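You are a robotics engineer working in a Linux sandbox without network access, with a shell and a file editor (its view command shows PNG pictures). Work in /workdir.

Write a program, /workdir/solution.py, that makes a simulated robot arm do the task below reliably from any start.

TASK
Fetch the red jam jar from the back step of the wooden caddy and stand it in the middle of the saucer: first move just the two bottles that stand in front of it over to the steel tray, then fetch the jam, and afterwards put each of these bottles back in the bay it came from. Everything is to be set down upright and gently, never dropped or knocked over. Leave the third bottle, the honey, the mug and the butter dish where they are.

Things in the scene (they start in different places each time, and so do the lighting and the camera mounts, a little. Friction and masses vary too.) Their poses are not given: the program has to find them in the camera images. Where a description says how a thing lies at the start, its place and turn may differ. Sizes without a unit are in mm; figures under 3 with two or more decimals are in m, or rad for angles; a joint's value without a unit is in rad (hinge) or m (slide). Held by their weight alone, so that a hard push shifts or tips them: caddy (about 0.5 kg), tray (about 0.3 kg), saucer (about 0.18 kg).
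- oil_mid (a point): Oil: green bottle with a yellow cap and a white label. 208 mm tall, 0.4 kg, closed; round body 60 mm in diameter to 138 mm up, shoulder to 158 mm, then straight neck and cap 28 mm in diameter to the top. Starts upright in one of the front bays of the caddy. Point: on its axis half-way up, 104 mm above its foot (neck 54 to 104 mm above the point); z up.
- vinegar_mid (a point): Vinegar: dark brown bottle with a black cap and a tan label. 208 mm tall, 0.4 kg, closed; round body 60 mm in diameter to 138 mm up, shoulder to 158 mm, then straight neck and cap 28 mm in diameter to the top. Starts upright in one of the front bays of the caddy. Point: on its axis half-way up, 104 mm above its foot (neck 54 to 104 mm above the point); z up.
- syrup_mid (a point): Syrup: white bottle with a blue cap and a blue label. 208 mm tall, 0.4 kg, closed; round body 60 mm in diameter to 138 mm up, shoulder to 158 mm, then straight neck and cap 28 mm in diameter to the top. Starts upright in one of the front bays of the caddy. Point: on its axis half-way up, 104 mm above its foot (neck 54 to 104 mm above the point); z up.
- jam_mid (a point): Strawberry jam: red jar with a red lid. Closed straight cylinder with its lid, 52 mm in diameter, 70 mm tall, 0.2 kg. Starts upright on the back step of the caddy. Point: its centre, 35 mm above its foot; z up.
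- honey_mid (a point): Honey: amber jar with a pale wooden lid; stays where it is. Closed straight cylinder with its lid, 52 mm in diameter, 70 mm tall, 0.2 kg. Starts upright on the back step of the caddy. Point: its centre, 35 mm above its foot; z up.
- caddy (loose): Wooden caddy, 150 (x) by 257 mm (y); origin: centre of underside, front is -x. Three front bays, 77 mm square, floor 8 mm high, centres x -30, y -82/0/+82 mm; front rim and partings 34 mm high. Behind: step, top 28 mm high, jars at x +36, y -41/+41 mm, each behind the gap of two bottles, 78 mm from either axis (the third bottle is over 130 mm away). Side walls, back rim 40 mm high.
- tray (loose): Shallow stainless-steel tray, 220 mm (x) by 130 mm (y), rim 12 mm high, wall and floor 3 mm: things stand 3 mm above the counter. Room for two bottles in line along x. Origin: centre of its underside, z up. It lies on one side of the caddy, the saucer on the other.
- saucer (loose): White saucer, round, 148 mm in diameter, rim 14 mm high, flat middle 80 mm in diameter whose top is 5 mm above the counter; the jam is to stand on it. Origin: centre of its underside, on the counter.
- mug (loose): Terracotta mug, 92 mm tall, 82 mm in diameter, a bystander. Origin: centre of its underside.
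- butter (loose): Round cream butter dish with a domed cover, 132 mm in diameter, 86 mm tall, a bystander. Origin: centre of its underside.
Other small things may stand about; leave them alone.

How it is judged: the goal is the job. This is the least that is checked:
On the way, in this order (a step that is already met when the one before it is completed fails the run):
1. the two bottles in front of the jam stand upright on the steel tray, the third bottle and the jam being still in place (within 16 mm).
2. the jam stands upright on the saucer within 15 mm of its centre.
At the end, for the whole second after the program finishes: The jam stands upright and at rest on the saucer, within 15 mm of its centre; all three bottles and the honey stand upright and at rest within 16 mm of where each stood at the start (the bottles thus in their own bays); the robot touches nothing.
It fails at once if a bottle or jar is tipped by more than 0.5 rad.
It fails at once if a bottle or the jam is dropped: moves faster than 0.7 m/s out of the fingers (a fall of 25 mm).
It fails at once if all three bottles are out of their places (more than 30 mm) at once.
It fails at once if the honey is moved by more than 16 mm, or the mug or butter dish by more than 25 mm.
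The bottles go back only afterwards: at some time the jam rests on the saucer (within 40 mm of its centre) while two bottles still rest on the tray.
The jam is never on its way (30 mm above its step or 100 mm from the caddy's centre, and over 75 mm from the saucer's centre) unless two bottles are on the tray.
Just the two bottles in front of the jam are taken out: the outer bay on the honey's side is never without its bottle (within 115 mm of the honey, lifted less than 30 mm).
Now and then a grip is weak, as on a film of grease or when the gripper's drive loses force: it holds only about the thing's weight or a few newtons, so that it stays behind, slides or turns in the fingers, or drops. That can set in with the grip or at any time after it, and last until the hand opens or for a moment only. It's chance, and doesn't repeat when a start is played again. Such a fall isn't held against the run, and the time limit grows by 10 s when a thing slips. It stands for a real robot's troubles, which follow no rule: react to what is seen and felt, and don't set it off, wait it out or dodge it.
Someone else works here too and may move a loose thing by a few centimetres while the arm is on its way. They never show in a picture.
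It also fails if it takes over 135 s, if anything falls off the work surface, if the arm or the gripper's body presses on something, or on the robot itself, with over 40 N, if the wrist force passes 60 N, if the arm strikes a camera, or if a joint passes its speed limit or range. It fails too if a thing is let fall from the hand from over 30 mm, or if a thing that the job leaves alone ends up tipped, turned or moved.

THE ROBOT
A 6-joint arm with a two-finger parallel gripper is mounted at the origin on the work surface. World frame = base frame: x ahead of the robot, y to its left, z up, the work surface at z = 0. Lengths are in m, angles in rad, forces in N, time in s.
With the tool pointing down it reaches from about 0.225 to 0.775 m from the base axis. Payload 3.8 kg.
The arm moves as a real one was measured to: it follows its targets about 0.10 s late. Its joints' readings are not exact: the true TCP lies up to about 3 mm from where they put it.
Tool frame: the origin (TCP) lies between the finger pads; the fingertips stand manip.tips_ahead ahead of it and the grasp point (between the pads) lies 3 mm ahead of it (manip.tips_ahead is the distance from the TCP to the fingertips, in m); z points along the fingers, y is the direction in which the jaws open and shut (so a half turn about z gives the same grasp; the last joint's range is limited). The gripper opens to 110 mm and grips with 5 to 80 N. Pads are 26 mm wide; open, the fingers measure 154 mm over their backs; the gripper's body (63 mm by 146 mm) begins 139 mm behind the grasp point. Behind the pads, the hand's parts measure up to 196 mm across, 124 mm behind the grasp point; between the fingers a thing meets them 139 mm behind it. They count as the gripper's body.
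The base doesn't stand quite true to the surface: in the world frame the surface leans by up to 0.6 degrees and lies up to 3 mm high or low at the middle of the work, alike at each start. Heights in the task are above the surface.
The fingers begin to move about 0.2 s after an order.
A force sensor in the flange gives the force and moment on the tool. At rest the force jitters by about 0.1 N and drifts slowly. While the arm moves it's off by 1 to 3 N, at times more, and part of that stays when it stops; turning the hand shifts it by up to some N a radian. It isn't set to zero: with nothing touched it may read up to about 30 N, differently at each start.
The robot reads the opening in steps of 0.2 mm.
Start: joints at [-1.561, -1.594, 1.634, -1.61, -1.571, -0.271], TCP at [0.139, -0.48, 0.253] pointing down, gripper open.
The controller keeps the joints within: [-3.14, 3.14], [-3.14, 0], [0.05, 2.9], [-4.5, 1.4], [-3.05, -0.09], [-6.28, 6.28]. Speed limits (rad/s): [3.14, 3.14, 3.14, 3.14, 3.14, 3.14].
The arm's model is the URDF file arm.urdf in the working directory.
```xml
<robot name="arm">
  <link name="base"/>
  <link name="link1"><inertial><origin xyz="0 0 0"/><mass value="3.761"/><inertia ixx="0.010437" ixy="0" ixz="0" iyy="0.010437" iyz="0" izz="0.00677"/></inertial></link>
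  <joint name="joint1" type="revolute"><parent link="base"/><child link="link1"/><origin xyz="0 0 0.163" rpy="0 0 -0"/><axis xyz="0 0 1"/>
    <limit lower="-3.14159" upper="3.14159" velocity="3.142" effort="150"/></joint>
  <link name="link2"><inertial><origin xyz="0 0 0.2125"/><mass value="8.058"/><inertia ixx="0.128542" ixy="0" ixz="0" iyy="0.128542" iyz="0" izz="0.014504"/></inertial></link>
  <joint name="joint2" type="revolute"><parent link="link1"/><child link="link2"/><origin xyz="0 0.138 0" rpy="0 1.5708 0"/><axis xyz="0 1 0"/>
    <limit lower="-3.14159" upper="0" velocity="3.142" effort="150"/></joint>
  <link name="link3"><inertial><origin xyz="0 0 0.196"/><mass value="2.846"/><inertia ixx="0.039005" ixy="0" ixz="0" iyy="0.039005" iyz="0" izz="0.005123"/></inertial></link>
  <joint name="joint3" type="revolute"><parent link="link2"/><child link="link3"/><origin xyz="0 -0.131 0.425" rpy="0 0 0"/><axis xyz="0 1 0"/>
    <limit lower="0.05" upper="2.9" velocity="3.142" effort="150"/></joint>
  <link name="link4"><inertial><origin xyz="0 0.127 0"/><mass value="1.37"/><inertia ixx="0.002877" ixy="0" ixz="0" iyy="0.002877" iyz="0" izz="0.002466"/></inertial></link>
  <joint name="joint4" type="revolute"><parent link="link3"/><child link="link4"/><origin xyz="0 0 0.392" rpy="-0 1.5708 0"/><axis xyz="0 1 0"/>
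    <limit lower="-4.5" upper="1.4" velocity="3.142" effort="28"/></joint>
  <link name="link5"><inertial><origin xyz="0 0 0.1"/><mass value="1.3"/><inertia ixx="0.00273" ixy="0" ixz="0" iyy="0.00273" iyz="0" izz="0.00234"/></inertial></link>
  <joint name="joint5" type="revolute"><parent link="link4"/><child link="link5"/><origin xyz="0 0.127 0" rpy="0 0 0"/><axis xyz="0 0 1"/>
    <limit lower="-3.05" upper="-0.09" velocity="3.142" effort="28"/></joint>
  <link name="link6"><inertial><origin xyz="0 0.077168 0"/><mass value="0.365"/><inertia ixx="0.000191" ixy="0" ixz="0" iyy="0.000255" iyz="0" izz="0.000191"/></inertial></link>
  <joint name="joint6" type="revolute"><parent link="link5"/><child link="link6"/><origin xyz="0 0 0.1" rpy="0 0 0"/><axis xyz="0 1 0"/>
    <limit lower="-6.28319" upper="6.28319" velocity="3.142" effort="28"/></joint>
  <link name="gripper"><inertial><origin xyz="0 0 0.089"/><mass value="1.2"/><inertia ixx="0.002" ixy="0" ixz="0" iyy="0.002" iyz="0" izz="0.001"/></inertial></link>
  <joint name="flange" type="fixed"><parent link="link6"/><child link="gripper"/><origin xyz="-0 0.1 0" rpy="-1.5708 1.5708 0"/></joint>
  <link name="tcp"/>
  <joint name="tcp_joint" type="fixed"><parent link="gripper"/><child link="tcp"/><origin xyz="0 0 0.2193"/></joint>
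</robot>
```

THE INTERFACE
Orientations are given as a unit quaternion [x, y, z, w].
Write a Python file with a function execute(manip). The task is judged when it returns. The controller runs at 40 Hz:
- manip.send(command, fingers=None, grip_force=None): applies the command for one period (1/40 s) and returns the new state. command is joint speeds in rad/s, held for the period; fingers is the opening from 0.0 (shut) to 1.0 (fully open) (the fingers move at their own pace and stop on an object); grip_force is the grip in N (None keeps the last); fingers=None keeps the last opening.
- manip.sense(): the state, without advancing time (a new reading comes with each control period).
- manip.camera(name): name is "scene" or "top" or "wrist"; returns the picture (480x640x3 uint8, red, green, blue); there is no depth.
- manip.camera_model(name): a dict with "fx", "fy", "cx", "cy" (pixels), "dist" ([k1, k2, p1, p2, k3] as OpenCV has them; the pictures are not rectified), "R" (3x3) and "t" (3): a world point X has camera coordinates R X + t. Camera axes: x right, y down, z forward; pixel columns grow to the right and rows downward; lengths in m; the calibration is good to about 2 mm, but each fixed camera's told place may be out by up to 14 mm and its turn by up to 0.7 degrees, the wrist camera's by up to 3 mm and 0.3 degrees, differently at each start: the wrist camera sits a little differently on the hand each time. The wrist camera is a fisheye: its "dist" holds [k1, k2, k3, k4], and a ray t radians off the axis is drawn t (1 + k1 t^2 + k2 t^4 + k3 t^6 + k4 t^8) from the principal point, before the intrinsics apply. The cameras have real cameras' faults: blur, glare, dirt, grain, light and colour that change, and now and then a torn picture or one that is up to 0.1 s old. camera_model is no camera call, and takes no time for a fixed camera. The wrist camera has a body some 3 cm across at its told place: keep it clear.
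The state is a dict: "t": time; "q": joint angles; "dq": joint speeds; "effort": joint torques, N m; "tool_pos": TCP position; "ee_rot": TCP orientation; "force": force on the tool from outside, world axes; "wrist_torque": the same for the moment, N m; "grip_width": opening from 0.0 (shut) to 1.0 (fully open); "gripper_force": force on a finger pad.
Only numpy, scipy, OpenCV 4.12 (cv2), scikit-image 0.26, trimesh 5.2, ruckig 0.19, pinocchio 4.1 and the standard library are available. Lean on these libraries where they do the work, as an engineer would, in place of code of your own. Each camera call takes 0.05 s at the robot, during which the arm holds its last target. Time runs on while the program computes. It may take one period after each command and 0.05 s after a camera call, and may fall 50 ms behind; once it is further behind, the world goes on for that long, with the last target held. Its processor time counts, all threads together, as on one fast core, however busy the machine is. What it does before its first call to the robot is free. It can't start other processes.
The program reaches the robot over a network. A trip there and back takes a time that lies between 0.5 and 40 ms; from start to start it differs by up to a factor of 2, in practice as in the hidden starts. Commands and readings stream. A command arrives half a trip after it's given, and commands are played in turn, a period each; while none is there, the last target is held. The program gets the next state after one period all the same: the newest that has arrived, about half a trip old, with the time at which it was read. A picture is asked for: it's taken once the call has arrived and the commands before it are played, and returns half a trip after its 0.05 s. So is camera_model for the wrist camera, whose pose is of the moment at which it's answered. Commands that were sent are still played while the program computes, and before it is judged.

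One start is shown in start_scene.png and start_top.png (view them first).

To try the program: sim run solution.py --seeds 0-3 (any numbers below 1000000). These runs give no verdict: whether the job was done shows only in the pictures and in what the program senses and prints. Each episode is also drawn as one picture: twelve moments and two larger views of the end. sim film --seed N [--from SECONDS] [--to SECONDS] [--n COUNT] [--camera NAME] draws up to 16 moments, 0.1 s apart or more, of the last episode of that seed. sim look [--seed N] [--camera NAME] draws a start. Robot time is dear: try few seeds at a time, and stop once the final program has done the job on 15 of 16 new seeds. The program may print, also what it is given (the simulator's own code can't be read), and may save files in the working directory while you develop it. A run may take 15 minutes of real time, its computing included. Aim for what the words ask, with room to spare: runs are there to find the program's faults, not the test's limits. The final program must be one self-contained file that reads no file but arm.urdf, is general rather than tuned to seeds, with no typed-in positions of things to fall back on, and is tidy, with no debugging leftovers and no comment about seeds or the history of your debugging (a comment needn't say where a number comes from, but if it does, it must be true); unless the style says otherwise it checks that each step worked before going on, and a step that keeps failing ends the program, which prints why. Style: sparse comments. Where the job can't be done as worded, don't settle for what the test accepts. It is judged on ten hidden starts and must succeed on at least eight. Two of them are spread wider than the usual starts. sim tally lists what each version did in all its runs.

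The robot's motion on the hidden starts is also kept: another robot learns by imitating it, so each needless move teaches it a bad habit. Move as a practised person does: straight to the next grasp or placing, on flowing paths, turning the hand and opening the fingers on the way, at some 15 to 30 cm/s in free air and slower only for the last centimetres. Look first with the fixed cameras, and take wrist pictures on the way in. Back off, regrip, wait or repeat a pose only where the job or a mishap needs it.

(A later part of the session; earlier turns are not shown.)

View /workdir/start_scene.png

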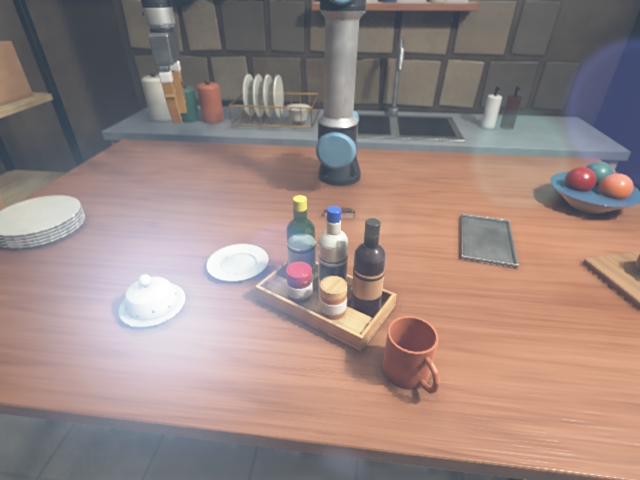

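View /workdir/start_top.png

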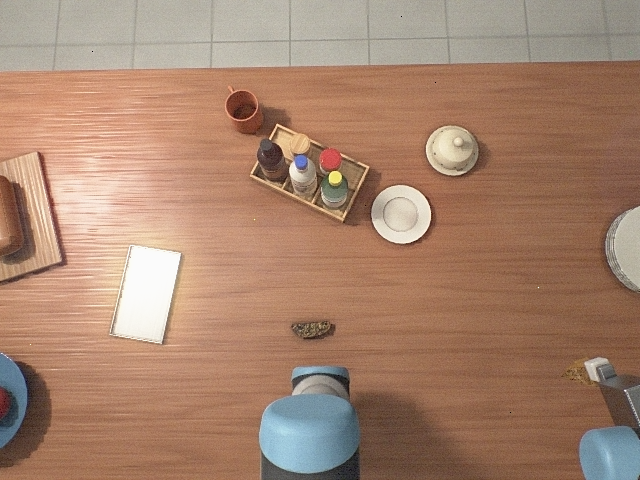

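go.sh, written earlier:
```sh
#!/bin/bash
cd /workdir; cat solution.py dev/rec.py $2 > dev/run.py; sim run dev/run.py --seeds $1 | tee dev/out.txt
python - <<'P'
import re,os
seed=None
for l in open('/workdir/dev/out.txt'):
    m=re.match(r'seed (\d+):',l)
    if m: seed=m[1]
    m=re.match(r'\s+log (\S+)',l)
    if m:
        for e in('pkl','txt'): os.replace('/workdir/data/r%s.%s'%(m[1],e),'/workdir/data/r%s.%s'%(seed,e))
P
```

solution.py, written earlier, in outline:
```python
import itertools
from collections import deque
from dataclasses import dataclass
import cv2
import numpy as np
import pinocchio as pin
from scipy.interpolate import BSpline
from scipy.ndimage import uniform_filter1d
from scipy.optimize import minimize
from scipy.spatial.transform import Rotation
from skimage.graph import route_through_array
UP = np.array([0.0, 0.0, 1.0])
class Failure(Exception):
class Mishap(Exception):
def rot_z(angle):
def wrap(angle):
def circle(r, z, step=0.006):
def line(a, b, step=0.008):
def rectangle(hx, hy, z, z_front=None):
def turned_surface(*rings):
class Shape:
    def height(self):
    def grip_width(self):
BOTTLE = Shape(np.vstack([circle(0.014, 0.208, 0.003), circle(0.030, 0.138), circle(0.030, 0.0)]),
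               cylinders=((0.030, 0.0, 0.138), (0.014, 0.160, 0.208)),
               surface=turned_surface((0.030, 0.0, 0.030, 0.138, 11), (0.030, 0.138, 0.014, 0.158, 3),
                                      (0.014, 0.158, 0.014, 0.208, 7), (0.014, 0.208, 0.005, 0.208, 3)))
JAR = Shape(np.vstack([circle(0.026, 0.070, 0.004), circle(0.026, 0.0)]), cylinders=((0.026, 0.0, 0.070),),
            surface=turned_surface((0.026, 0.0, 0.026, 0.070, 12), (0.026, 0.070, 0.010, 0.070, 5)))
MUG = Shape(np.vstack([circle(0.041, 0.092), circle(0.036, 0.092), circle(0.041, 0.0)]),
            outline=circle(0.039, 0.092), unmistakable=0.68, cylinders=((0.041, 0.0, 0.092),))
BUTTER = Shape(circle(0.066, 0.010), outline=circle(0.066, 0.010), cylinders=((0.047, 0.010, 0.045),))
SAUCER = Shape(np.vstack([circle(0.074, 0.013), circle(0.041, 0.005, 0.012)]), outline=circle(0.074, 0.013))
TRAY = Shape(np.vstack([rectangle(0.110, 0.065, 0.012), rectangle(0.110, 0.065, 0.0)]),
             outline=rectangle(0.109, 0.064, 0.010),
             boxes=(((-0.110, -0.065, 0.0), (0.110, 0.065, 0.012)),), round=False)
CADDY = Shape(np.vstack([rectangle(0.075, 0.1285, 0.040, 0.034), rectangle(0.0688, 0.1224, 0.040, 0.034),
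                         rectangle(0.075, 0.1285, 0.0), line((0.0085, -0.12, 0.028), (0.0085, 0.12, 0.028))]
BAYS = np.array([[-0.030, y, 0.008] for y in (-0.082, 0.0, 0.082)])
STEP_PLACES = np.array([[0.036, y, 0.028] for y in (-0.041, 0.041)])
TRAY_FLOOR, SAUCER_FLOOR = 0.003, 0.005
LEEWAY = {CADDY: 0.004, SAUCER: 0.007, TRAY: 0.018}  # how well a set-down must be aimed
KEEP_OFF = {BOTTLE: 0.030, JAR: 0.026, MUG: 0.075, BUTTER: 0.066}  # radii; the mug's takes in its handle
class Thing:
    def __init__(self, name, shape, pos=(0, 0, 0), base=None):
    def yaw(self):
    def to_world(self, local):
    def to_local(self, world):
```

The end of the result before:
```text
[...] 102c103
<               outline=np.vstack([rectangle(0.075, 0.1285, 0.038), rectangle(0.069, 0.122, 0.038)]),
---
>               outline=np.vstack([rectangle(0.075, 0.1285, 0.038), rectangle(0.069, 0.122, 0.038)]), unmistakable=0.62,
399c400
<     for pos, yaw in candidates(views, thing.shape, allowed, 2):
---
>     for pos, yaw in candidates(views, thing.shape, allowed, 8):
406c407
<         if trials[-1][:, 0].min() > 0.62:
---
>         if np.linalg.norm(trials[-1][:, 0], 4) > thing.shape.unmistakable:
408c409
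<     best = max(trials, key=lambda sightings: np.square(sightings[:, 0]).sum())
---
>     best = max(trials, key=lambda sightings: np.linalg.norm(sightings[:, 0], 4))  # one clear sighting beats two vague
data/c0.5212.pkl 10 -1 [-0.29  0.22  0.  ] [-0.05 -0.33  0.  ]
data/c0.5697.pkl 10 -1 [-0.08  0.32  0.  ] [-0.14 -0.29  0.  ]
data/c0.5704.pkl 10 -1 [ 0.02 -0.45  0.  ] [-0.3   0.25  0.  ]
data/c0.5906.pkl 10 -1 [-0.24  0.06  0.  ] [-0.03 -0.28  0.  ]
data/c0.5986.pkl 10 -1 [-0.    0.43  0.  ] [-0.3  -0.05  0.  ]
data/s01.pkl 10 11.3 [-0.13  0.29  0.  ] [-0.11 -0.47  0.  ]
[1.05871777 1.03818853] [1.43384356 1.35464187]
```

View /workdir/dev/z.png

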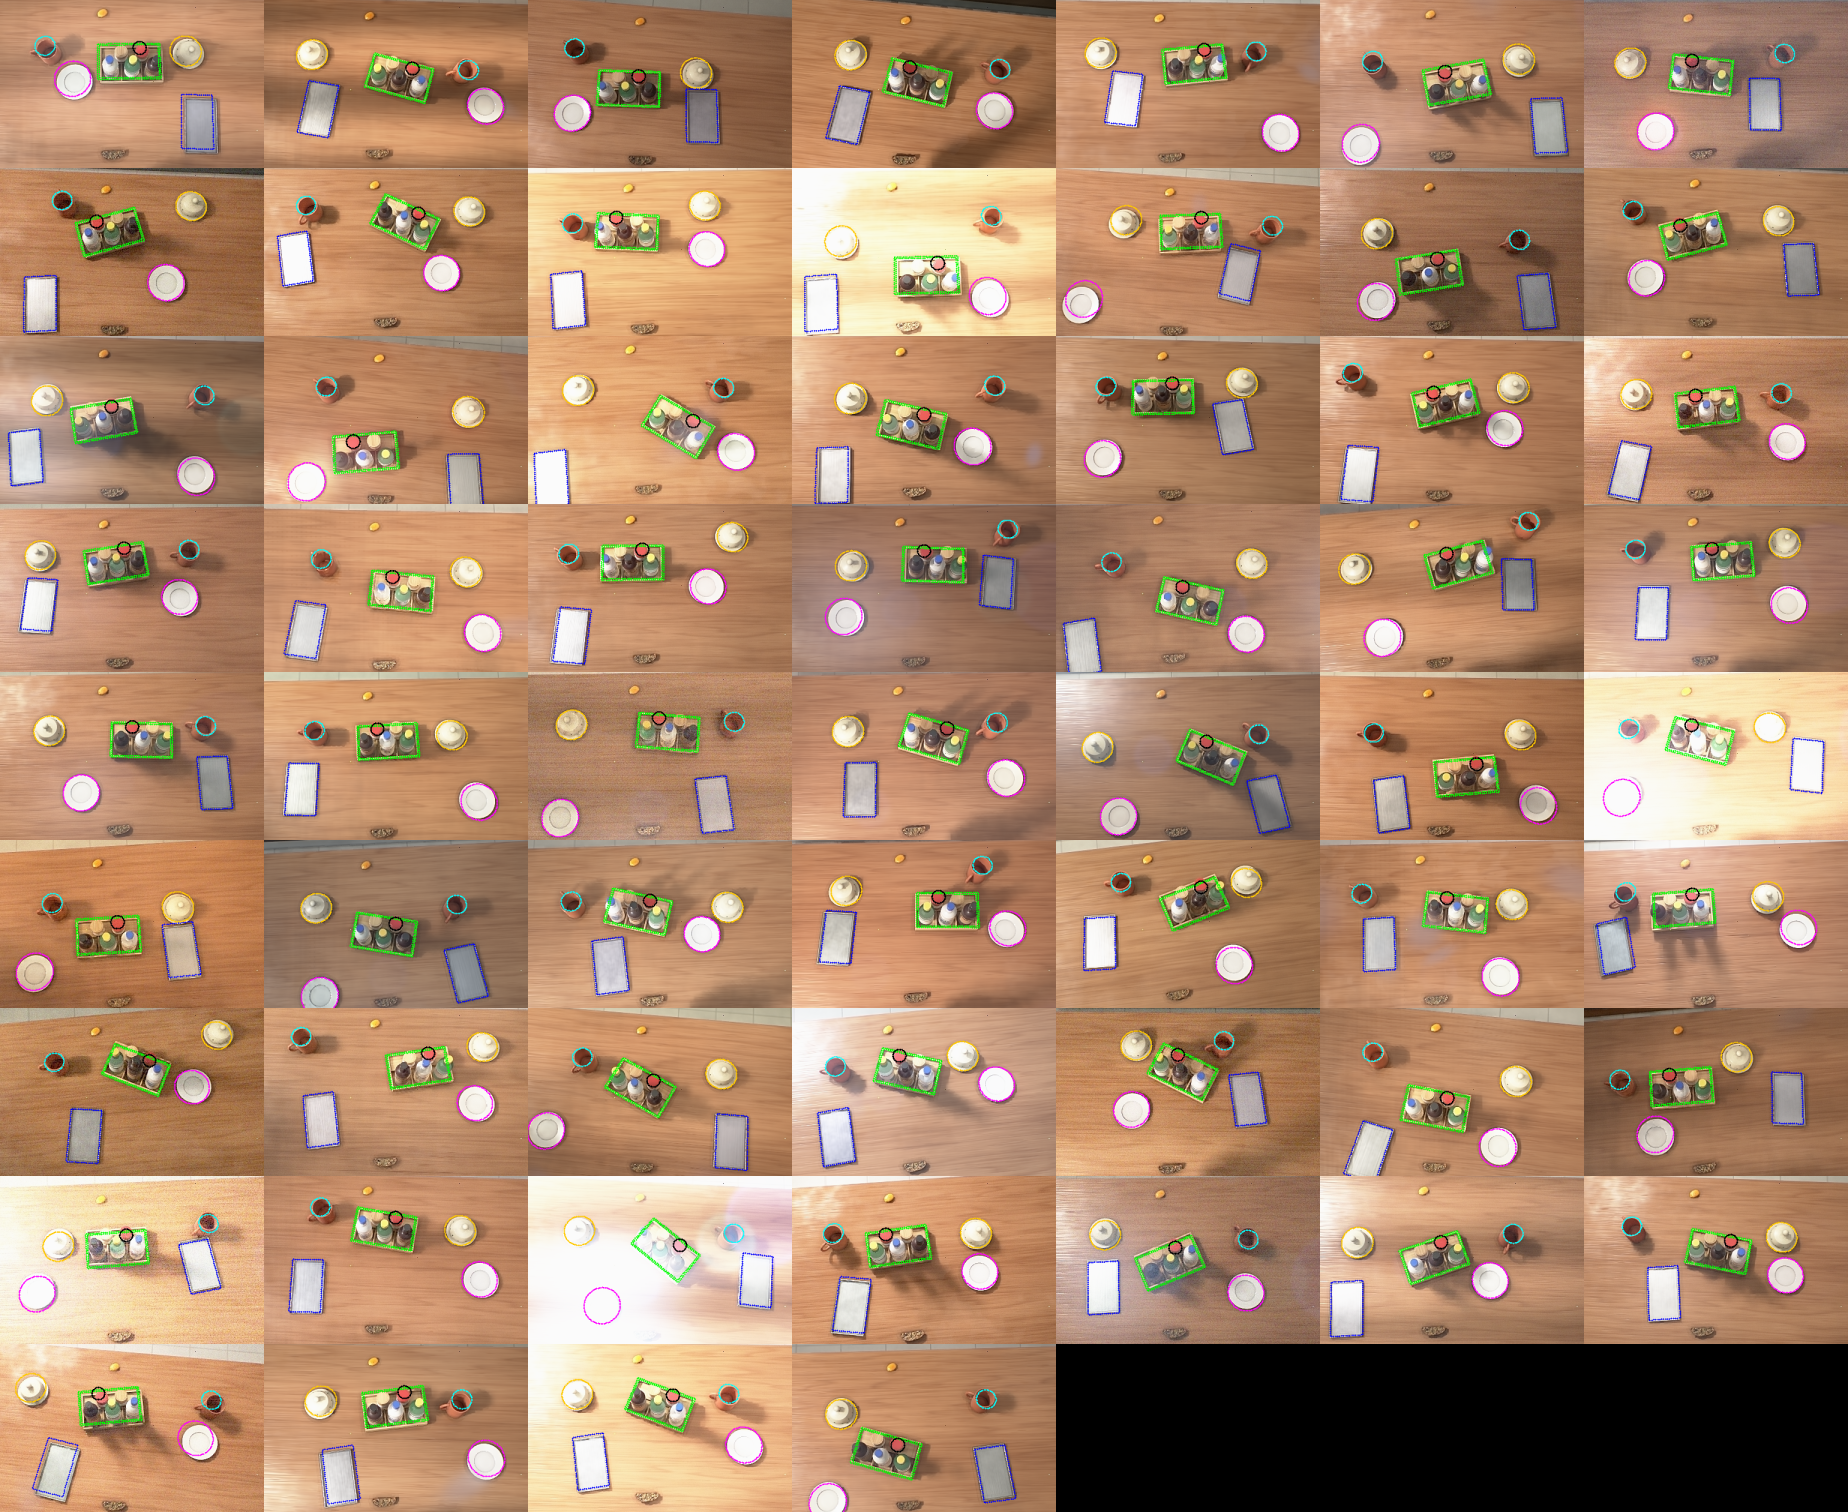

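```bash
cd /workdir && sim run solution.py --seeds 1008; sim run solution.py --seeds 2000-2007
```

```text
seed 1008: ran (46.06 s, 1.35 s of it while the program computed)
  peaks (forces smoothed over 0.04 s; joint_speed as a share of its limit): {'wrist_N': 11.58, 'joint_speed': 0.43}; upsets: ['tray was moved 19 mm at 8.9 s']
  printed:
    Done: the jam is on the saucer and the bottles are back in their bays.
seed 1008 drawn, picture: /workdir/pics/film_108_1008.png
1 run
seed 2000: ran (39.58 s, 1.22 s of it while the program computed)
  peaks (forces smoothed over 0.04 s; joint_speed as a share of its limit): {'wrist_N': 9.14, 'joint_speed': 0.29}; upsets: ['tray was moved 18 mm at 6.7 s']
  printed:
    Done: the jam is on the saucer and the bottles are back in their bays.
seed 2001: ran (44.0 s, 0.97 s of it while the program computed)
  peaks (forces smoothed over 0.04 s; joint_speed as a share of its limit): {'wrist_N': 11.15, 'joint_speed': 0.39}
  printed:
    Done: the jam is on the saucer and the bottles are back in their bays.
seed 2002: ran (39.33 s, 1.07 s of it while the program computed)
  peaks (forces smoothed over 0.04 s; joint_speed as a share of its limit): {'wrist_N': 14.62, 'joint_speed': 0.31}
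  printed:
    Done: the jam is on the saucer and the bottles are back in their bays.
seed 2003: ran (41.62 s, 0.9 s of it while the program computed)
  peaks (forces smoothed over 0.04 s; joint_speed as a share of its limit): {'wrist_N': 7.84, 'joint_speed': 0.24}
  printed:
    Done: the jam is on the saucer and the bottles are back in their bays.
seed 2004: ran (14.39 s, 1.02 s of it while the program computed)
  peaks (forces smoothed over 0.04 s; joint_speed as a share of its limit): {'wrist_N': 8.05, 'joint_speed': 0.43}; upsets: ['tray was moved 35 mm at 7.3 s']
  printed:
    Stopped: no camera shows the bottle any more.
seed 2005: ran (39.63 s, 1.16 s of it while the program computed)
  peaks (forces smoothed over 0.04 s; joint_speed as a share of its limit): {'wrist_N': 8.03, 'joint_speed': 0.2}; upsets: ['tray was moved 27 mm at 7.3 s']
  printed:
    Done: the jam is on the saucer and the bottles are back in their bays.
seed 2006: ran (44.23 s, 1.03 s of it while the program computed)
  peaks (forces smoothed over 0.04 s; joint_speed as a share of its limit): {'wrist_N': 10.0, 'joint_speed': 0.32}; upsets: ['tray was moved 24 mm at 7.8 s']
  printed:
    Done: the jam is on the saucer and the bottles are back in their bays.
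seed 2007: ran (40.76 s, 0.87 s of it while the program computed)
  peaks (forces smoothed over 0.04 s; joint_speed as a share of its limit): {'wrist_N': 9.52, 'joint_speed': 0.42}; upsets: ['tray was moved 34 mm at 5.9 s']
  printed:
    Done: the jam is on the saucer and the bottles are back in their bays.
seed 2000 drawn, picture: /workdir/pics/film_116_2000.png
seed 2001 drawn, picture: /workdir/pics/film_116_2001.png
seed 2002 drawn, picture: /workdir/pics/film_116_2002.png
seed 2003 drawn, picture: /workdir/pics/film_116_2003.png
seed 2004 drawn, picture: /workdir/pics/film_116_2004.png
seed 2005 drawn, picture: /workdir/pics/film_116_2005.png
seed 2006 drawn, picture: /workdir/pics/film_116_2006.png
seed 2007 drawn, picture: /workdir/pics/film_116_2007.png
8 run
```

View /workdir/pics/film_116_2004.png

```bash
cd /workdir && sim film --seed 2004 --from 10 --to 14.3 --n 12 --camera wrist; cat dev/go.sh dev/rec*.py dev/show.py
```

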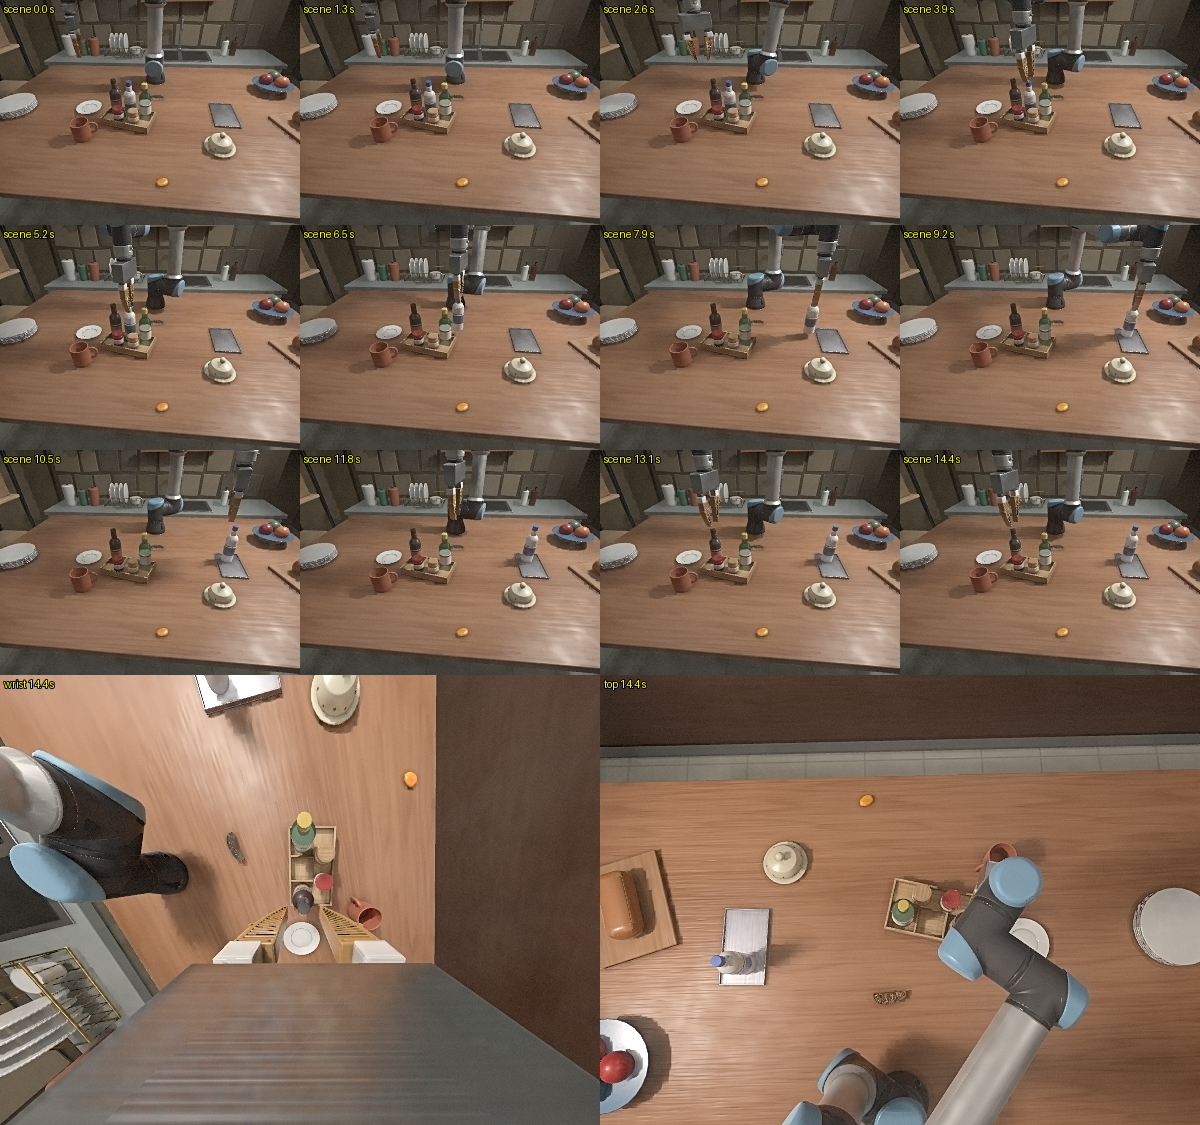

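```text
picture: /workdir/pics/part_6_2004.png
#!/bin/bash
cd /workdir; cat solution.py dev/rec.py $2 > dev/run.py; sim run dev/run.py --seeds $1 | tee dev/out.txt
python - <<'P'
import re,os
seed=None
for l in open('/workdir/dev/out.txt'):
    m=re.match(r'seed (\d+):',l)
    if m: seed=m[1]
    m=re.match(r'\s+log (\S+)',l)
    if m:
        for e in('pkl','txt'): os.replace('/workdir/data/r%s.%s'%(m[1],e),'/workdir/data/r%s.%s'%(seed,e))
P


# ---- recorder
import pickle, time as _time
LOG = dict(states=[], pics=[], text=[], snaps=[])
class Rec:
    def __init__(s, m): s.m = m; s.tips_ahead = m.tips_ahead; s.t = 0
    def sense(s):
        st = s.m.sense(); s.t = st['t']; LOG['states'].append(dict(st, cmd=None)); return st
    def send(s, c, fingers=None, grip_force=None):
        st = s.m.send(c, fingers=fingers, grip_force=grip_force); s.t = st['t']
        LOG['states'].append(dict(st, cmd=np.array(c), fingers=fingers)); return st
    def camera(s, n):
        im = s.m.camera(n); LOG['pics'].append((n, s.t, len(LOG['states']), im)); return im
    def camera_model(s, n):
        LOG[n] = s.m.camera_model(n); return LOG[n]
def trace(*a):
    LOG['text'].append('%.2f ' % REC.t + ' '.join(str(x) for x in a))
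JOB = []
def snap():
    if not JOB or not LAST or not hasattr(JOB[0], 'scene'): return
    job, (view, k) = JOB[0], LAST.pop()
    ix = lambda t: job.scene.index(t) if t in job.scene else None
    LOG['snaps'].append(dict(pic=k, R=view.R, t=view.t, valid=np.packbits(view.valid), tool=view.tool,
        held=job.grip and ix(job.grip.thing), scene=[(t.name, t.pos.copy(), t.rot.copy(), ix(t.base)) for t in job.scene]))
LAST = []
_view = Arm.view
def view_(self, name):
    snap(); v = _view(self, name); v.name = name; LAST[:] = [(v, len(LOG['pics']) - 1)]; return v
Arm.view = view_
_send = Rec.send
def send_(s, *a, **k):
    snap(); return _send(s, *a, **k)
Rec.send = send_
_locate = locate
def locate(view, thing, scene, reach):
    p = thing.pos.copy(); m = _locate(view, thing, scene, reach)
    rel = thing.base.to_local(thing.pos)[:2] * 1000 if thing.base else ''
    if JOB and hasattr(JOB[0], 'jam'):
        trace('  ', view.name, thing.name, (thing.pos[:2] * 1000).round(1), '%.3f' % thing.yaw, 'd', ((thing.pos - p)[:2] * 1000).round(1), 'sc %.2f vis %.2f sg %.1f' % (m.score, m.in_sight, m.sigma * 1000), np.round(rel, 1) if thing.base else '', '' if m.good else 'BAD')
    return m
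def wrap_(cls, name, after):
    f = getattr(cls, name)
    def g(self, *a, **k):
        if cls is Job and not JOB: JOB.append(self)
        r = f(self, *a, **k); trace(name, *after(self, r, *a)); return r
    setattr(cls, name, g)
wrap_(Job, 'survey', lambda s, r: (r, [(t.name, t.pos[:2].round(3).tolist()) for t in s.scene[5:]], s.caddy.yaw, getattr(s, 'half_turn', 0)))
wrap_(Job, 'calibrate', lambda s, r, v: (s.arm.camera_error,))
wrap_(Job, 'pick', lambda s, r, t: (t.name, round(s.arm.width * 1000, 1)))
wrap_(Job, 'carry', lambda s, r, b, sp: (r, b.name, ((s.arm.tool()[0] - s.grip.tool_pose(b.to_world(sp), s.arm.pose[3])[:3]) * 1000).round(1)))
wrap_(Job, 'transfer', lambda s, r, t, b, sp, tol: (t.name, b.name, 'ERR', ((b.to_local(t.pos) - sp)[:2] * 1000).round(1)))
wrap_(Job, 'find_standing', lambda s, r, t, x, y: (t.pos, t.rot[:, 2], t.base and t.base.name))
wrap_(Job, 'lower', lambda s, r, f: ())
_check = Grip.check
def check_(self, view):
    a = self.slid, self.swing; _check(self, view)
    if abs(self.slid - a[0]) + abs(self.swing - a[1]) > 1e-6: trace('   SLID', self.slid, self.swing)
Grip.check = check_
_fl = fit_lean
def fit_lean(v, t, sc):
    m = _fl(v, t, sc); trace('    lean', t.rot[:2, 2].round(3), 'sc %.2f' % m.score); return m
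_track = Job.track
def track_(self, view, thing):
    p = thing.pos.copy(); r = _track(self, view, thing)
    trace('     track moved', ((thing.pos - p)[:2] * 1000).round(1), 'doubt %.1f drift %.1f' % (thing.doubt * 1000, np.linalg.norm(view.drift) * 1000)); return r
Job.track = track_
_execute = execute
def execute(manip):
    global REC
    np.set_printoptions(precision=4, suppress=True, linewidth=200)
    REC = Rec(manip)
    try:
        _execute(REC)
    finally:
        snap()
        name = '%.6f' % abs(LOG['top']['t'][0] + LOG['top']['t'][1])
        LOG['pics'] = [(*p[:3], cv2.imencode('.jpg', p[3], [cv2.IMWRITE_JPEG_QUALITY, 96])[1]) for p in LOG['pics']]
        pickle.dump(LOG, open('/workdir/data/r%s.pkl' % name, 'wb'))
        open('/workdir/data/r%s.txt' % name, 'w').write('\n'.join(LOG['text']) + '\n')
        print('log', name)
import sys,pickle,importlib
sys.path.insert(0,'/workdir/dev'); sys.path.insert(0,'/workdir')
import os
M=importlib.import_module(os.environ.get('MOD','solution'))
globals().update({k:v for k,v in vars(M).items() if k[0]!='_'})
SH=dict(bottle=BOTTLE,jam=JAR,jar=JAR,honey=JAR,caddy=CADDY,tray=TRAY,saucer=SAUCER,butter=BUTTER,mug=MUG)
def load(n): return pickle.load(open('/workdir/data/r%s.pkl'%n,'rb'))
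def restore(L,sn):
    name,t,k,img=L['pics'][sn['pic']]
    if img.ndim<3: img=cv2.imdecode(img,1)
    v=View(img,dict(L[name],R=sn['R'],t=sn['t']),fisheye=name=='wrist')
    v.valid=np.unpackbits(sn['valid']).reshape(480,640); v.tool=sn['tool']
    sc=[]
    for n,p,r,b in sn['scene']:
        th=Thing(n,SH[n.split()[-1]],p); th.rot=r.copy(); sc.append(th)
    for th,(n,p,r,b) in zip(sc,sn['scene']): th.base=None if b is None else sc[b]
    return v,sc,img,t
def draw(img,view,scene,z=2):
    g=np.clip(img*(130/max(img[100:350,150:500].mean(),1)),0,255).astype(np.uint8)
    im=cv2.resize(g,None,fx=z,fy=z,interpolation=cv2.INTER_CUBIC)
    cs,_=cv2.findContours(cv2.resize(view.valid,None,fx=z,fy=z,interpolation=0),cv2.RETR_LIST,cv2.CHAIN_APPROX_SIMPLE)
    cv2.drawContours(im,cs,-1,(255,0,255),1)
    for t in scene:
        try: c=Contour(view,[t],scene,t.pos,np.zeros((0,6)))
        except LookupError: continue
        for (u,v),s in zip(c.uv,view.sees(c.uv)):
            if s: cv2.circle(im,(int((u+.5)*z),int((v+.5)*z)),1,(0,255,255),-1)
    return im
if __name__=='__main__':
    L=load(sys.argv[1]); ts=[float(x) for x in sys.argv[2:]]
    T=np.array([L['pics'][s['pic']][1] for s in L['snaps']])
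    ims=[]
    for t in ts:
        v,sc,img,tt=restore(L,L['snaps'][np.abs(T+.07-t).argmin()])
        im=draw(img,v,sc)[160:780,320:980].copy(); cv2.putText(im,'%.2f'%tt,(5,25),0,.8,(255,255,255),2); ims.append(im)
    while len(ims)%3: ims.append(ims[0]*0)
    cv2.imwrite('/workdir/dev/z.png',np.vstack([np.hstack(ims[i:i+3]) for i in range(0,len(ims),3)])[...,::-1])
```

```bash
cd /workdir && dev/go.sh 2004; tail -45 data/r2004.txt
```

```text
seed 2004: ran (14.51 s, 0.88 s of it while the program computed)
  peaks (forces smoothed over 0.04 s; joint_speed as a share of its limit): {'wrist_N': 8.32, 'joint_speed': 0.43}; upsets: ['tray was moved 35 mm at 7.1 s']
  printed:
    Stopped: no camera shows the bottle any more.
    log 0.550724
seed 2004 drawn, picture: /workdir/pics/film_117_2004.png
1 run
4.66      track moved [0.1 0.8] doubt 0.1 drift 0.1
4.66    wrist bottle [ 456.9 -177.3] -0.253 d [0. 0.] sc 0.11 vis 0.19 sg 4.1 [-30. -82.] BAD
4.66    wrist bottle [497.7 -18.5] -0.253 d [-0.2  0. ] sc 0.63 vis 1.00 sg 0.7 [-30.2  82. ] 
4.66    wrist jam [ 525.6 -144.5] -0.253 d [-5.5  9.7] sc 0.48 vis 0.44 sg 2.3 [ 28.3 -33. ] 
4.66    wrist jar [550.8 -72.4] -0.253 d [-0.8  2.3] sc 0.54 vis 1.00 sg 1.1 [34.6 43. ] 
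4.71    scene caddy [ 506.5 -105.4] -0.253 d [0. 0.] sc 0.33 vis 1.00 sg 3.2  BAD
4.71 calibrate {'top': array([-0.0018,  0.0003,  0.    ]), 'scene': array([ 0.0126, -0.0024,  0.    ])}
4.71 pick bottle 25.5
7.42    wrist tray [427.6 454.1] -0.045 d [-4.4 54. ] sc 0.74 vis 1.00 sg 1.2  
7.42      track moved [-4.4 54. ] doubt 21.8 drift 21.8
8.22    wrist tray [422.6 436.4] -0.046 d [ -5.  -17.7] sc 0.75 vis 0.95 sg 1.4  
8.22      track moved [ -5.  -17.7] doubt 20.8 drift 20.8
8.60    wrist tray [421.7 438.5] -0.059 d [-0.9  2.1] sc 0.73 vis 0.94 sg 1.3  
8.60      track moved [-0.9  2.1] doubt 3.3 drift 3.3
9.43 carry touch tray [ 0.   0.1 -3.1]
9.47    wrist tray [421.8 438.4] -0.068 d [ 0.1 -0.1] sc 0.73 vis 0.88 sg 1.3  
9.47      track moved [ 0.1 -0.1] doubt 0.3 drift 0.3
9.86    wrist tray [421.9 437.8] -0.072 d [ 0.1 -0.6] sc 0.56 vis 0.89 sg 0.7  
9.86      track moved [ 0.1 -0.6] doubt 0.0 drift 0.0
9.86    wrist bottle [372.1 442.5] -0.004 d [0.  1.2] sc 0.47 vis 0.92 sg 1.4 [-50.1   1.1] 
9.86 transfer bottle tray ERR [-0.1  1.1]
12.26    wrist caddy [ 505.2 -106.7] -0.254 d [-1.3 -1.3] sc 0.66 vis 0.79 sg 0.6  
12.26      track moved [0. 0.] doubt 0.1 drift 28.7
12.78    wrist caddy [ 507.  -107.2] -0.252 d [ 0.6 -1.8] sc 0.52 vis 0.98 sg 0.6  
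12.78      track moved [0. 0.] doubt 0.1 drift 12.1
12.78    wrist bottle [ 456.9 -177.3] -0.253 d [0. 0.] sc 0.26 vis 1.00 sg 1.6 [-30. -82.] BAD
12.84    wrist caddy [ 507.  -107.4] -0.253 d [ 0.5 -2. ] sc 0.52 vis 0.98 sg 0.5  
12.84      track moved [0. 0.] doubt 0.1 drift 6.6
12.84    wrist bottle [ 456.9 -177.3] -0.253 d [0. 0.] sc 0.25 vis 1.00 sg 1.6 [-30. -82.] BAD
12.89    top caddy [ 514.2 -103.4] -0.236 d [7.8 2. ] sc 0.56 vis 0.85 sg 0.9  
12.89      track moved [7.8 2. ] doubt inf drift 3.2
12.89    top bottle [ 464.4 -176.4] -0.236 d [-1.5 -0.2] sc 0.38 vis 0.47 sg 2.8 [-31.4 -82.6] 
12.94    scene caddy [ 514.2 -103.4] -0.236 d [0. 0.] sc 0.30 vis 1.00 sg 3.2  BAD
12.94      track moved [0. 0.] doubt inf drift 1.3
13.00    wrist caddy [ 507.2 -106.8] -0.254 d [-7.  -3.4] sc 0.51 vis 0.98 sg 0.5  
13.00      track moved [-7.  -3.4] doubt 0.5 drift 0.5
13.00    wrist bottle [ 457.6 -178.6] -0.254 d [0. 0.] sc 0.28 vis 1.00 sg 1.6 [-30. -82.] BAD
13.05    wrist caddy [ 507.2 -106.8] -0.253 d [-0.1  0. ] sc 0.52 vis 0.98 sg 0.5  
13.05      track moved [-0.1  0. ] doubt 0.2 drift 0.2
13.05    wrist bottle [ 457.6 -178.6] -0.253 d [0. 0.] sc 0.27 vis 1.00 sg 1.6 [-30. -82.] BAD
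13.10    top caddy [ 514.2 -103. ] -0.235 d [7.  3.8] sc 0.56 vis 0.85 sg 0.9  
13.10      track moved [0. 0.] doubt 0.2 drift 0.1
13.10    top bottle [ 457.3 -179.9] -0.253 d [-0.3 -1.3] sc 0.41 vis 0.47 sg 2.7 [-29.9 -83.3] 
13.16    scene caddy [ 507.2 -106.8] -0.253 d [0. 0.] sc 0.29 vis 1.00 sg 3.2  BAD
13.16      track moved [0. 0.] doubt 0.2 drift 0.0
```

```bash
cd /workdir && cat > dev/t11.py <<'E'
import sys; sys.path.insert(0,'/workdir/dev')
from show import *
L=load(2004); T=np.array([L['pics'][s['pic']][1] for s in L['snaps']])
ims=[]
for t in (4.66,12.78,13.05):
    v,sc,img,tt=restore(L,L['snaps'][np.abs(T+.07-t).argmin()])
    c=v.project(sc[0].to_world([[0,0,.15]]))[0].astype(int)
    a=cv2.resize(img,None,fx=5,fy=5,interpolation=cv2.INTER_CUBIC); b=draw(img,v,sc,5)
    sl=np.s_[(c[1]-70)*5:(c[1]+50)*5,(c[0]-60)*5:(c[0]+60)*5]
    ims.append(np.vstack([a[sl],b[sl]]))
cv2.imwrite('dev/z.png',np.hstack(ims)[...,::-1])
E
python dev/t11.py; grep -h "wrist bottle" data/r[0-9]*.txt | grep "vis \(1.00\|0.[89]\)" | sed 's/.*sc \([0-9.]*\).*/\1/' | sort | uniq -c | head -40
```

View /workdir/dev/z.png

```text
      7 0.15
     18 0.16
      1 0.17
      2 0.20
      1 0.25
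      1 0.26
      2 0.27
      2 0.28
      2 0.32
      3 0.33
      1 0.34
      4 0.35
      5 0.36
      3 0.37
      1 0.38
      1 0.39
      2 0.41
      2 0.42
      3 0.43
      3 0.44
      3 0.45
      3 0.46
      6 0.47
      3 0.48
      2 0.49
      2 0.50
      4 0.51
      2 0.52
      2 0.53
      2 0.54
      4 0.55
      5 0.56
      6 0.57
      4 0.58
      9 0.59
      3 0.60
      7 0.61
      8 0.62
     13 0.63
      6 0.64
```

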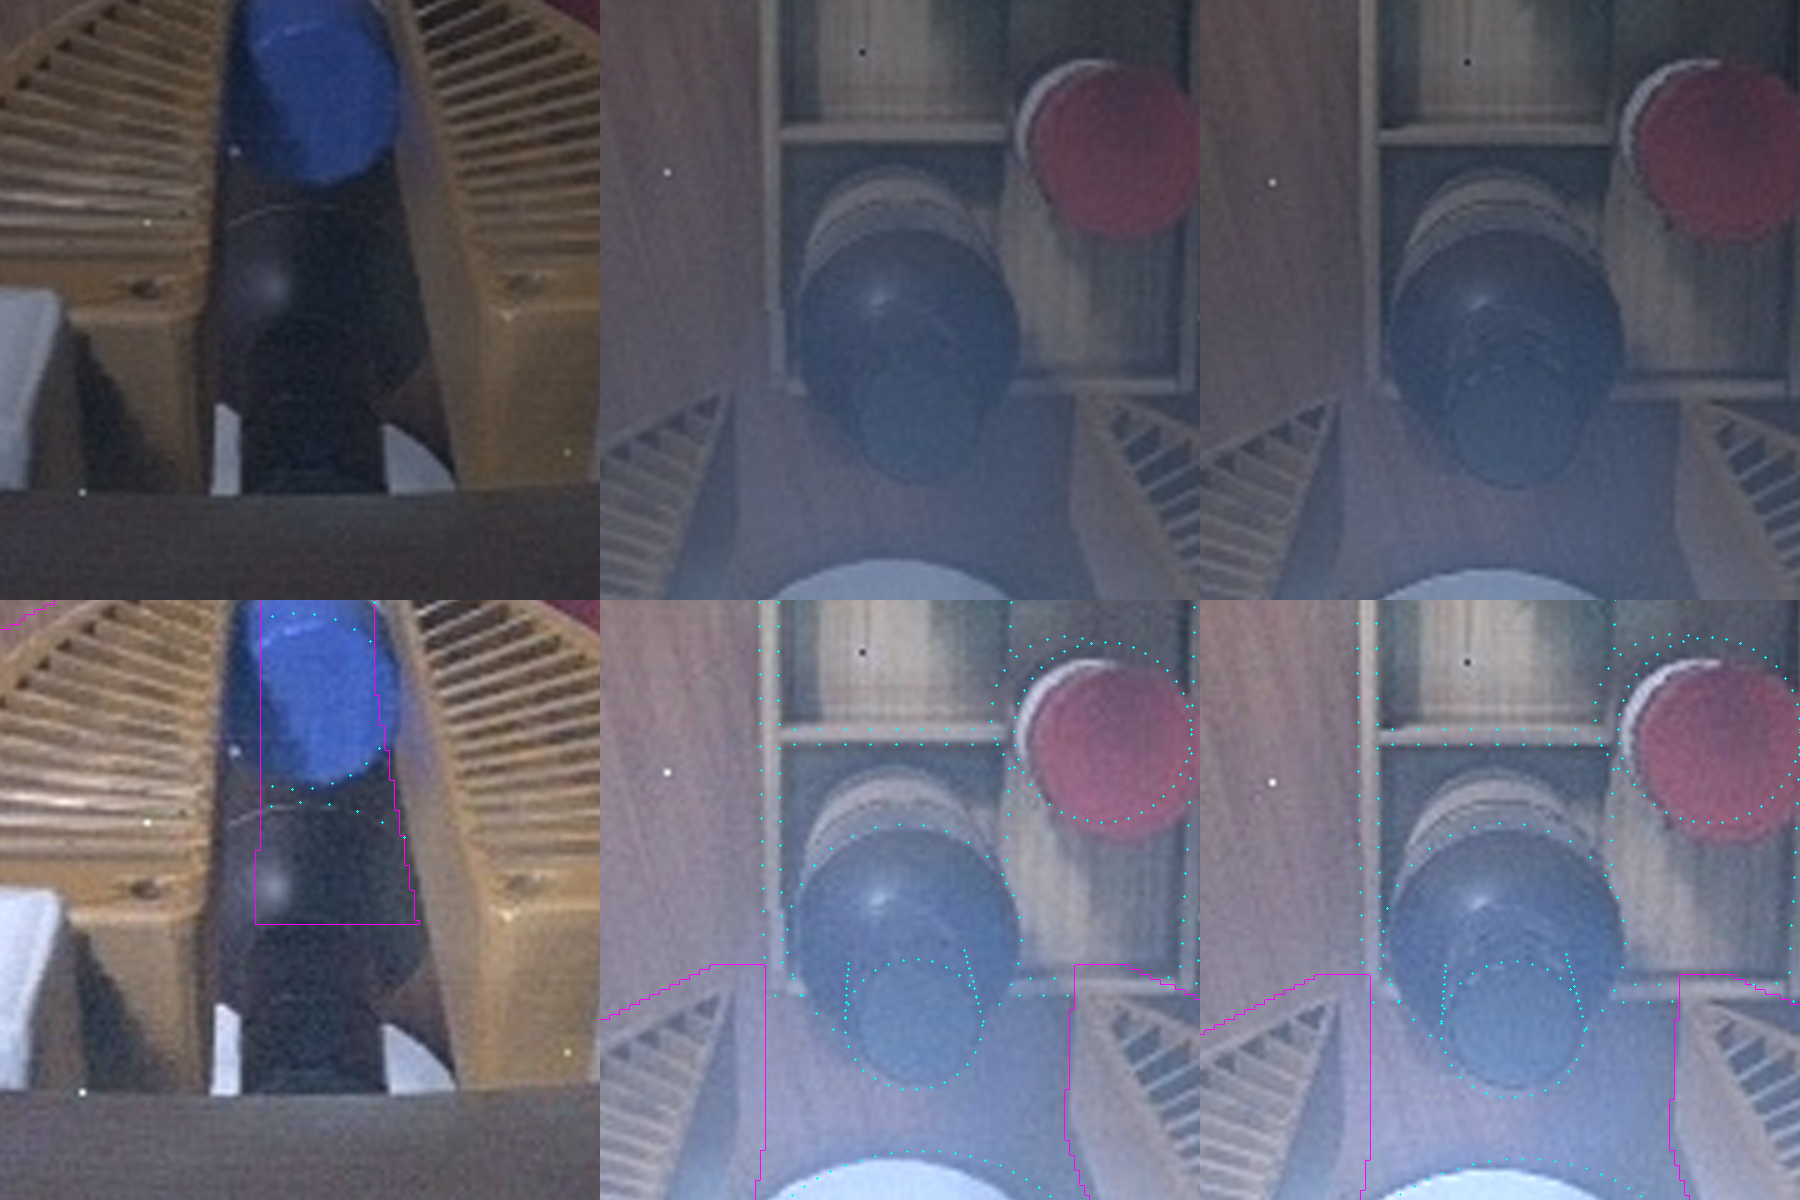

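```bash
cd /workdir && cat > dev/t12.py <<'E'
import sys; sys.path.insert(0,'/workdir/dev')
from show import *
import solution
cv2.setNumThreads(1)
def ef(k,floor):
    def f(lab, valid):
        gx, gy = cv2.Sobel(lab, cv2.CV_32F, 1, 0), cv2.Sobel(lab, cv2.CV_32F, 0, 1)
        weights = np.array([[1.0, 4.0, 4.0]], np.float32)
        xx, yy, xy = (cv2.transform(cv2.multiply(a, b), weights) for a, b in ((gx, gx), (gy, gy), (gx, gy)))
        power = xx + yy
        grain = np.median(power[::4, ::4][valid[::4, ::4] > 0]); G.append(grain)
        gain = valid / (power + k * grain + floor)
        a, b = xx - yy, 2 * xy
        return cv2.merge([a, b, power]), cv2.merge([a * gain, b * gain])
    return f
V=[(6,100),(6,20),(3,20),(2,10)]
rng=np.random.default_rng(0)
for n in [2004]+list(range(4,17)):
    L=load(n); G=[]; tr=[];fa=[]
    for sn in L['snaps']:
        if L['pics'][sn['pic']][0]!='wrist' or sn['held'] is not None: continue
        v,sc,img,t=restore(L,sn)
        b=[x for x in sc[:5] if np.linalg.norm((x.pos-v.tool[0])[:2])<.012 and v.tool[0][2]-x.pos[2]>x.shape.height+.02]
        if not b: continue
        b=b[0]; p=b.pos.copy(); r=[];f=[]
        offs=[np.r_[.075*np.cos(a),.075*np.sin(a),0] for a in rng.uniform(0,6.28,6)]
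        for k,fl in V:
            v.raw,v.field=ef(k,fl)(v.lab,v.valid); v.soft=cv2.GaussianBlur(v.field,(7,7),1.3)
            b.pos=p.copy(); r.append(locate(v,b,sc,.033).score); ff=[0]
            for o in offs:
                b.pos=p+o
                if min(np.linalg.norm((b.pos-x.pos)[:2]) for x in sc if x is not b)<.06: continue
                m=locate(v,b,sc,.033)
                if m.in_sight>.6: ff.append(m.score)
            f.append(max(ff))
        tr.append(r);fa.append(f)
    if tr: print(n,len(tr),'grain %.0f'%np.median(G),'true min',np.min(tr,0).round(2),'false max',np.max(fa,0).round(2))
E
OMP_NUM_THREADS=1 python dev/t12.py
```

```text
2004 6 grain 98 true min [0.23 0.24 0.3  0.33] false max [0.32 0.34 0.4  0.44]
4 5 grain 169 true min [0.58 0.59 0.62 0.63] false max [0.44 0.45 0.49 0.51]
5 5 grain 54 true min [0.55 0.56 0.58 0.59] false max [0.2  0.2  0.21 0.23]
6 5 grain 490 true min [0.42 0.42 0.46 0.48] false max [0.25 0.25 0.28 0.29]
7 4 grain 113 true min [0.59 0.6  0.64 0.66] false max [0.28 0.29 0.3  0.32]
8 6 grain 94 true min [0.64 0.65 0.67 0.65] false max [0.28 0.29 0.31 0.33]
9 6 grain 133 true min [0.71 0.72 0.75 0.76] false max [0.37 0.38 0.41 0.42]
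10 6 grain 164 true min [0.57 0.57 0.6  0.61] false max [0.33 0.34 0.38 0.41]
11 6 grain 316 true min [0.53 0.54 0.58 0.6 ] false max [0.29 0.29 0.32 0.36]
12 6 grain 64 true min [0.36 0.36 0.38 0.4 ] false max [0.34 0.35 0.39 0.41]
13 17 grain 199 true min [0.15 0.16 0.18 0.19] false max [0.32 0.33 0.35 0.35]
14 10 grain 275 true min [0.32 0.32 0.35 0.4 ] false max [0.38 0.39 0.43 0.45]
15 6 grain 183 true min [0.43 0.43 0.47 0.53] false max [0.42 0.42 0.46 0.48]
16 6 grain 160 true min [0.55 0.56 0.58 0.59] false max [0.41 0.42 0.44 0.45]
```

```bash
cd /workdir && grep BAD data/r[0-9]*.txt | grep -v "vis 0.[0-5]" | awk '{print $1,$2,$3}' | sed 's/:[0-9.]*//' | sort | uniq -c; grep -n "BAD\|SLID\|find_st\|transfer" data/r13.txt | head -20;  grep -n "BAD" data/r14.txt data/r12.txt data/r16.txt data/r2.txt data/r3.txt data/r0.txt| head -30
```

```text
      3 data/r1.txt scene bottle
      7 data/r1.txt wrist bottle
      6 data/r12.txt wrist bottle
     28 data/r13.txt wrist bottle
      2 data/r14.txt scene saucer
      2 data/r14.txt top saucer
      6 data/r14.txt wrist jam
      3 data/r2004.txt scene caddy
      4 data/r2004.txt wrist bottle
      1 data/r6.txt wrist jar
15:5.12    wrist bottle [569.2 -46.4] 0.386 d [0. 0.] sc 0.26 vis 0.04 sg 9.5 [-30. -82.] BAD
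34:8.82 transfer bottle tray ERR [0.1 0.7]
49:14.12    wrist bottle [449.   37.3] -0.000 d [0. 0.] sc 0.20 vis 0.93 sg 2.5  BAD
50:14.12    wrist bottle [449.   37.3] -0.000 d [0. 0.] sc 0.20 vis 0.93 sg 2.5  BAD
52:14.28    wrist bottle [449.   37.3] 0.000 d [0. 0.] sc 0.16 vis 0.94 sg 2.4  BAD
53:14.28    wrist bottle [449.   37.3] 0.000 d [0. 0.] sc 0.16 vis 0.94 sg 2.4  BAD
55:14.45    wrist bottle [449.   37.3] -0.000 d [0. 0.] sc 0.15 vis 0.94 sg 2.5  BAD
56:14.45    wrist bottle [449.   37.3] -0.000 d [0. 0.] sc 0.15 vis 0.94 sg 2.5  BAD
58:14.61    wrist bottle [449.   37.3] -0.000 d [0. 0.] sc 0.16 vis 0.94 sg 2.4  BAD
59:14.61    wrist bottle [449.   37.3] -0.000 d [0. 0.] sc 0.16 vis 0.94 sg 2.4  BAD
61:14.77    wrist bottle [449.   37.3] 0.000 d [0. 0.] sc 0.17 vis 0.94 sg 2.4  BAD
62:14.77    wrist bottle [449.   37.3] -0.000 d [0. 0.] sc 0.15 vis 0.94 sg 2.4  BAD
64:14.93    wrist bottle [449.   37.3] 0.000 d [0. 0.] sc 0.16 vis 0.94 sg 2.4  BAD
65:14.93    wrist bottle [449.   37.3] 0.000 d [0. 0.] sc 0.16 vis 0.94 sg 2.4  BAD
67:15.09    wrist bottle [449.   37.3] -0.000 d [0. 0.] sc 0.15 vis 0.94 sg 2.4  BAD
68:15.09    wrist bottle [449.   37.3] -0.000 d [0. 0.] sc 0.15 vis 0.94 sg 2.4  BAD
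70:15.25    wrist bottle [449.   37.3] -0.000 d [0. 0.] sc 0.16 vis 0.94 sg 2.4  BAD
71:15.25    wrist bottle [449.   37.3] -0.000 d [0. 0.] sc 0.16 vis 0.94 sg 2.4  BAD
73:15.42    wrist bottle [449.   37.3] 0.000 d [0. 0.] sc 0.15 vis 0.94 sg 2.5  BAD
74:15.42    wrist bottle [449.   37.3] 0.000 d [0. 0.] sc 0.15 vis 0.94 sg 2.5  BAD
data/r14.txt:15:5.44    wrist bottle [565.  -62.3] 0.340 d [0. 0.] sc 0.21 vis 0.12 sg 6.5 [-30. -82.] BAD
data/r14.txt:99:28.97    wrist jam [ 477.1 -206.6] -0.000 d [0. 0.] sc 0.31 vis 1.00 sg 1.1 [-0.7  1.7] BAD
data/r14.txt:108:30.73    wrist jam [ 474.2 -189.9] 0.000 d [0. 0.] sc 0.33 vis 1.00 sg 1.3 [-1.3 18. ] BAD
data/r14.txt:122:33.65    wrist jam [ 474.  -184.7] 0.000 d [0. 0.] sc 0.32 vis 1.00 sg 1.5 [-4.5 25.1] BAD
data/r14.txt:125:33.71    wrist jam [ 473.1 -184.6] -0.000 d [0. 0.] sc 0.31 vis 1.00 sg 1.4 [-4.5 25.1] BAD
data/r14.txt:126:33.76    top saucer [ 477.6 -209.8] -0.000 d [0. 0.] sc 0.17 vis 0.88 sg 2.4  BAD
data/r14.txt:128:33.82    scene saucer [ 477.6 -209.8] -0.000 d [0. 0.] sc 0.26 vis 0.93 sg 4.3  BAD
data/r14.txt:132:33.87    wrist jam [ 473.5 -184.8] -0.000 d [0. 0.] sc 0.35 vis 1.00 sg 1.7 [-4.5 25.1] BAD
data/r14.txt:135:33.92    wrist jam [ 473.4 -184.8] -0.000 d [0. 0.] sc 0.34 vis 1.00 sg 1.6 [-4.5 25.1] BAD
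data/r14.txt:136:33.98    top saucer [ 477.9 -210. ] -0.000 d [0. 0.] sc 0.20 vis 0.87 sg 2.1  BAD
data/r14.txt:138:34.02    scene saucer [ 477.9 -210. ] -0.000 d [0. 0.] sc 0.25 vis 0.93 sg 4.3  BAD
data/r12.txt:64:16.53    wrist bottle [483.  212.3] -0.000 d [0. 0.] sc 0.27 vis 1.00 sg 1.4 [ 85.  -34.6] BAD
data/r12.txt:65:16.53    wrist bottle [483.  212.3] -0.000 d [0. 0.] sc 0.36 vis 1.00 sg 1.3 [ 85.  -34.6] BAD
data/r12.txt:66:16.80    wrist bottle [483.  212.3] -0.000 d [0. 0.] sc 0.28 vis 1.00 sg 1.4 [ 85.  -34.6] BAD
data/r12.txt:76:18.33    wrist bottle [475.1 204.7] 0.026 d [0. 0.] sc 0.33 vis 0.94 sg 1.3 [ 93.6 -44.8] BAD
data/r12.txt:97:24.76    wrist bottle [457.8 230.1] -0.023 d [0. 0.] sc 0.34 vis 1.00 sg 1.4 [ 99.9 -26.5] BAD
data/r12.txt:103:26.25    wrist bottle [484.  210.6] -0.063 d [0. 0.] sc 0.35 vis 0.95 sg 1.2 [121.5 -33. ] BAD
data/r2.txt:9:4.90    wrist bottle [ 607.1 -139.1] -0.505 d [0. 0.] sc 0.33 vis 0.11 sg 11.4 [-30. -82.] BAD
data/r3.txt:9:5.20    wrist bottle [ 642.7 -199.9] 0.163 d [0. 0.] sc 0.27 vis 0.17 sg 6.3 [-30. -82.] BAD
data/r0.txt:68:25.83    wrist bottle [557.9 252.9] 0.001 d [0. 0.] sc 0.32 vis 0.46 sg 2.4 [50.7 -1.6] BAD
```

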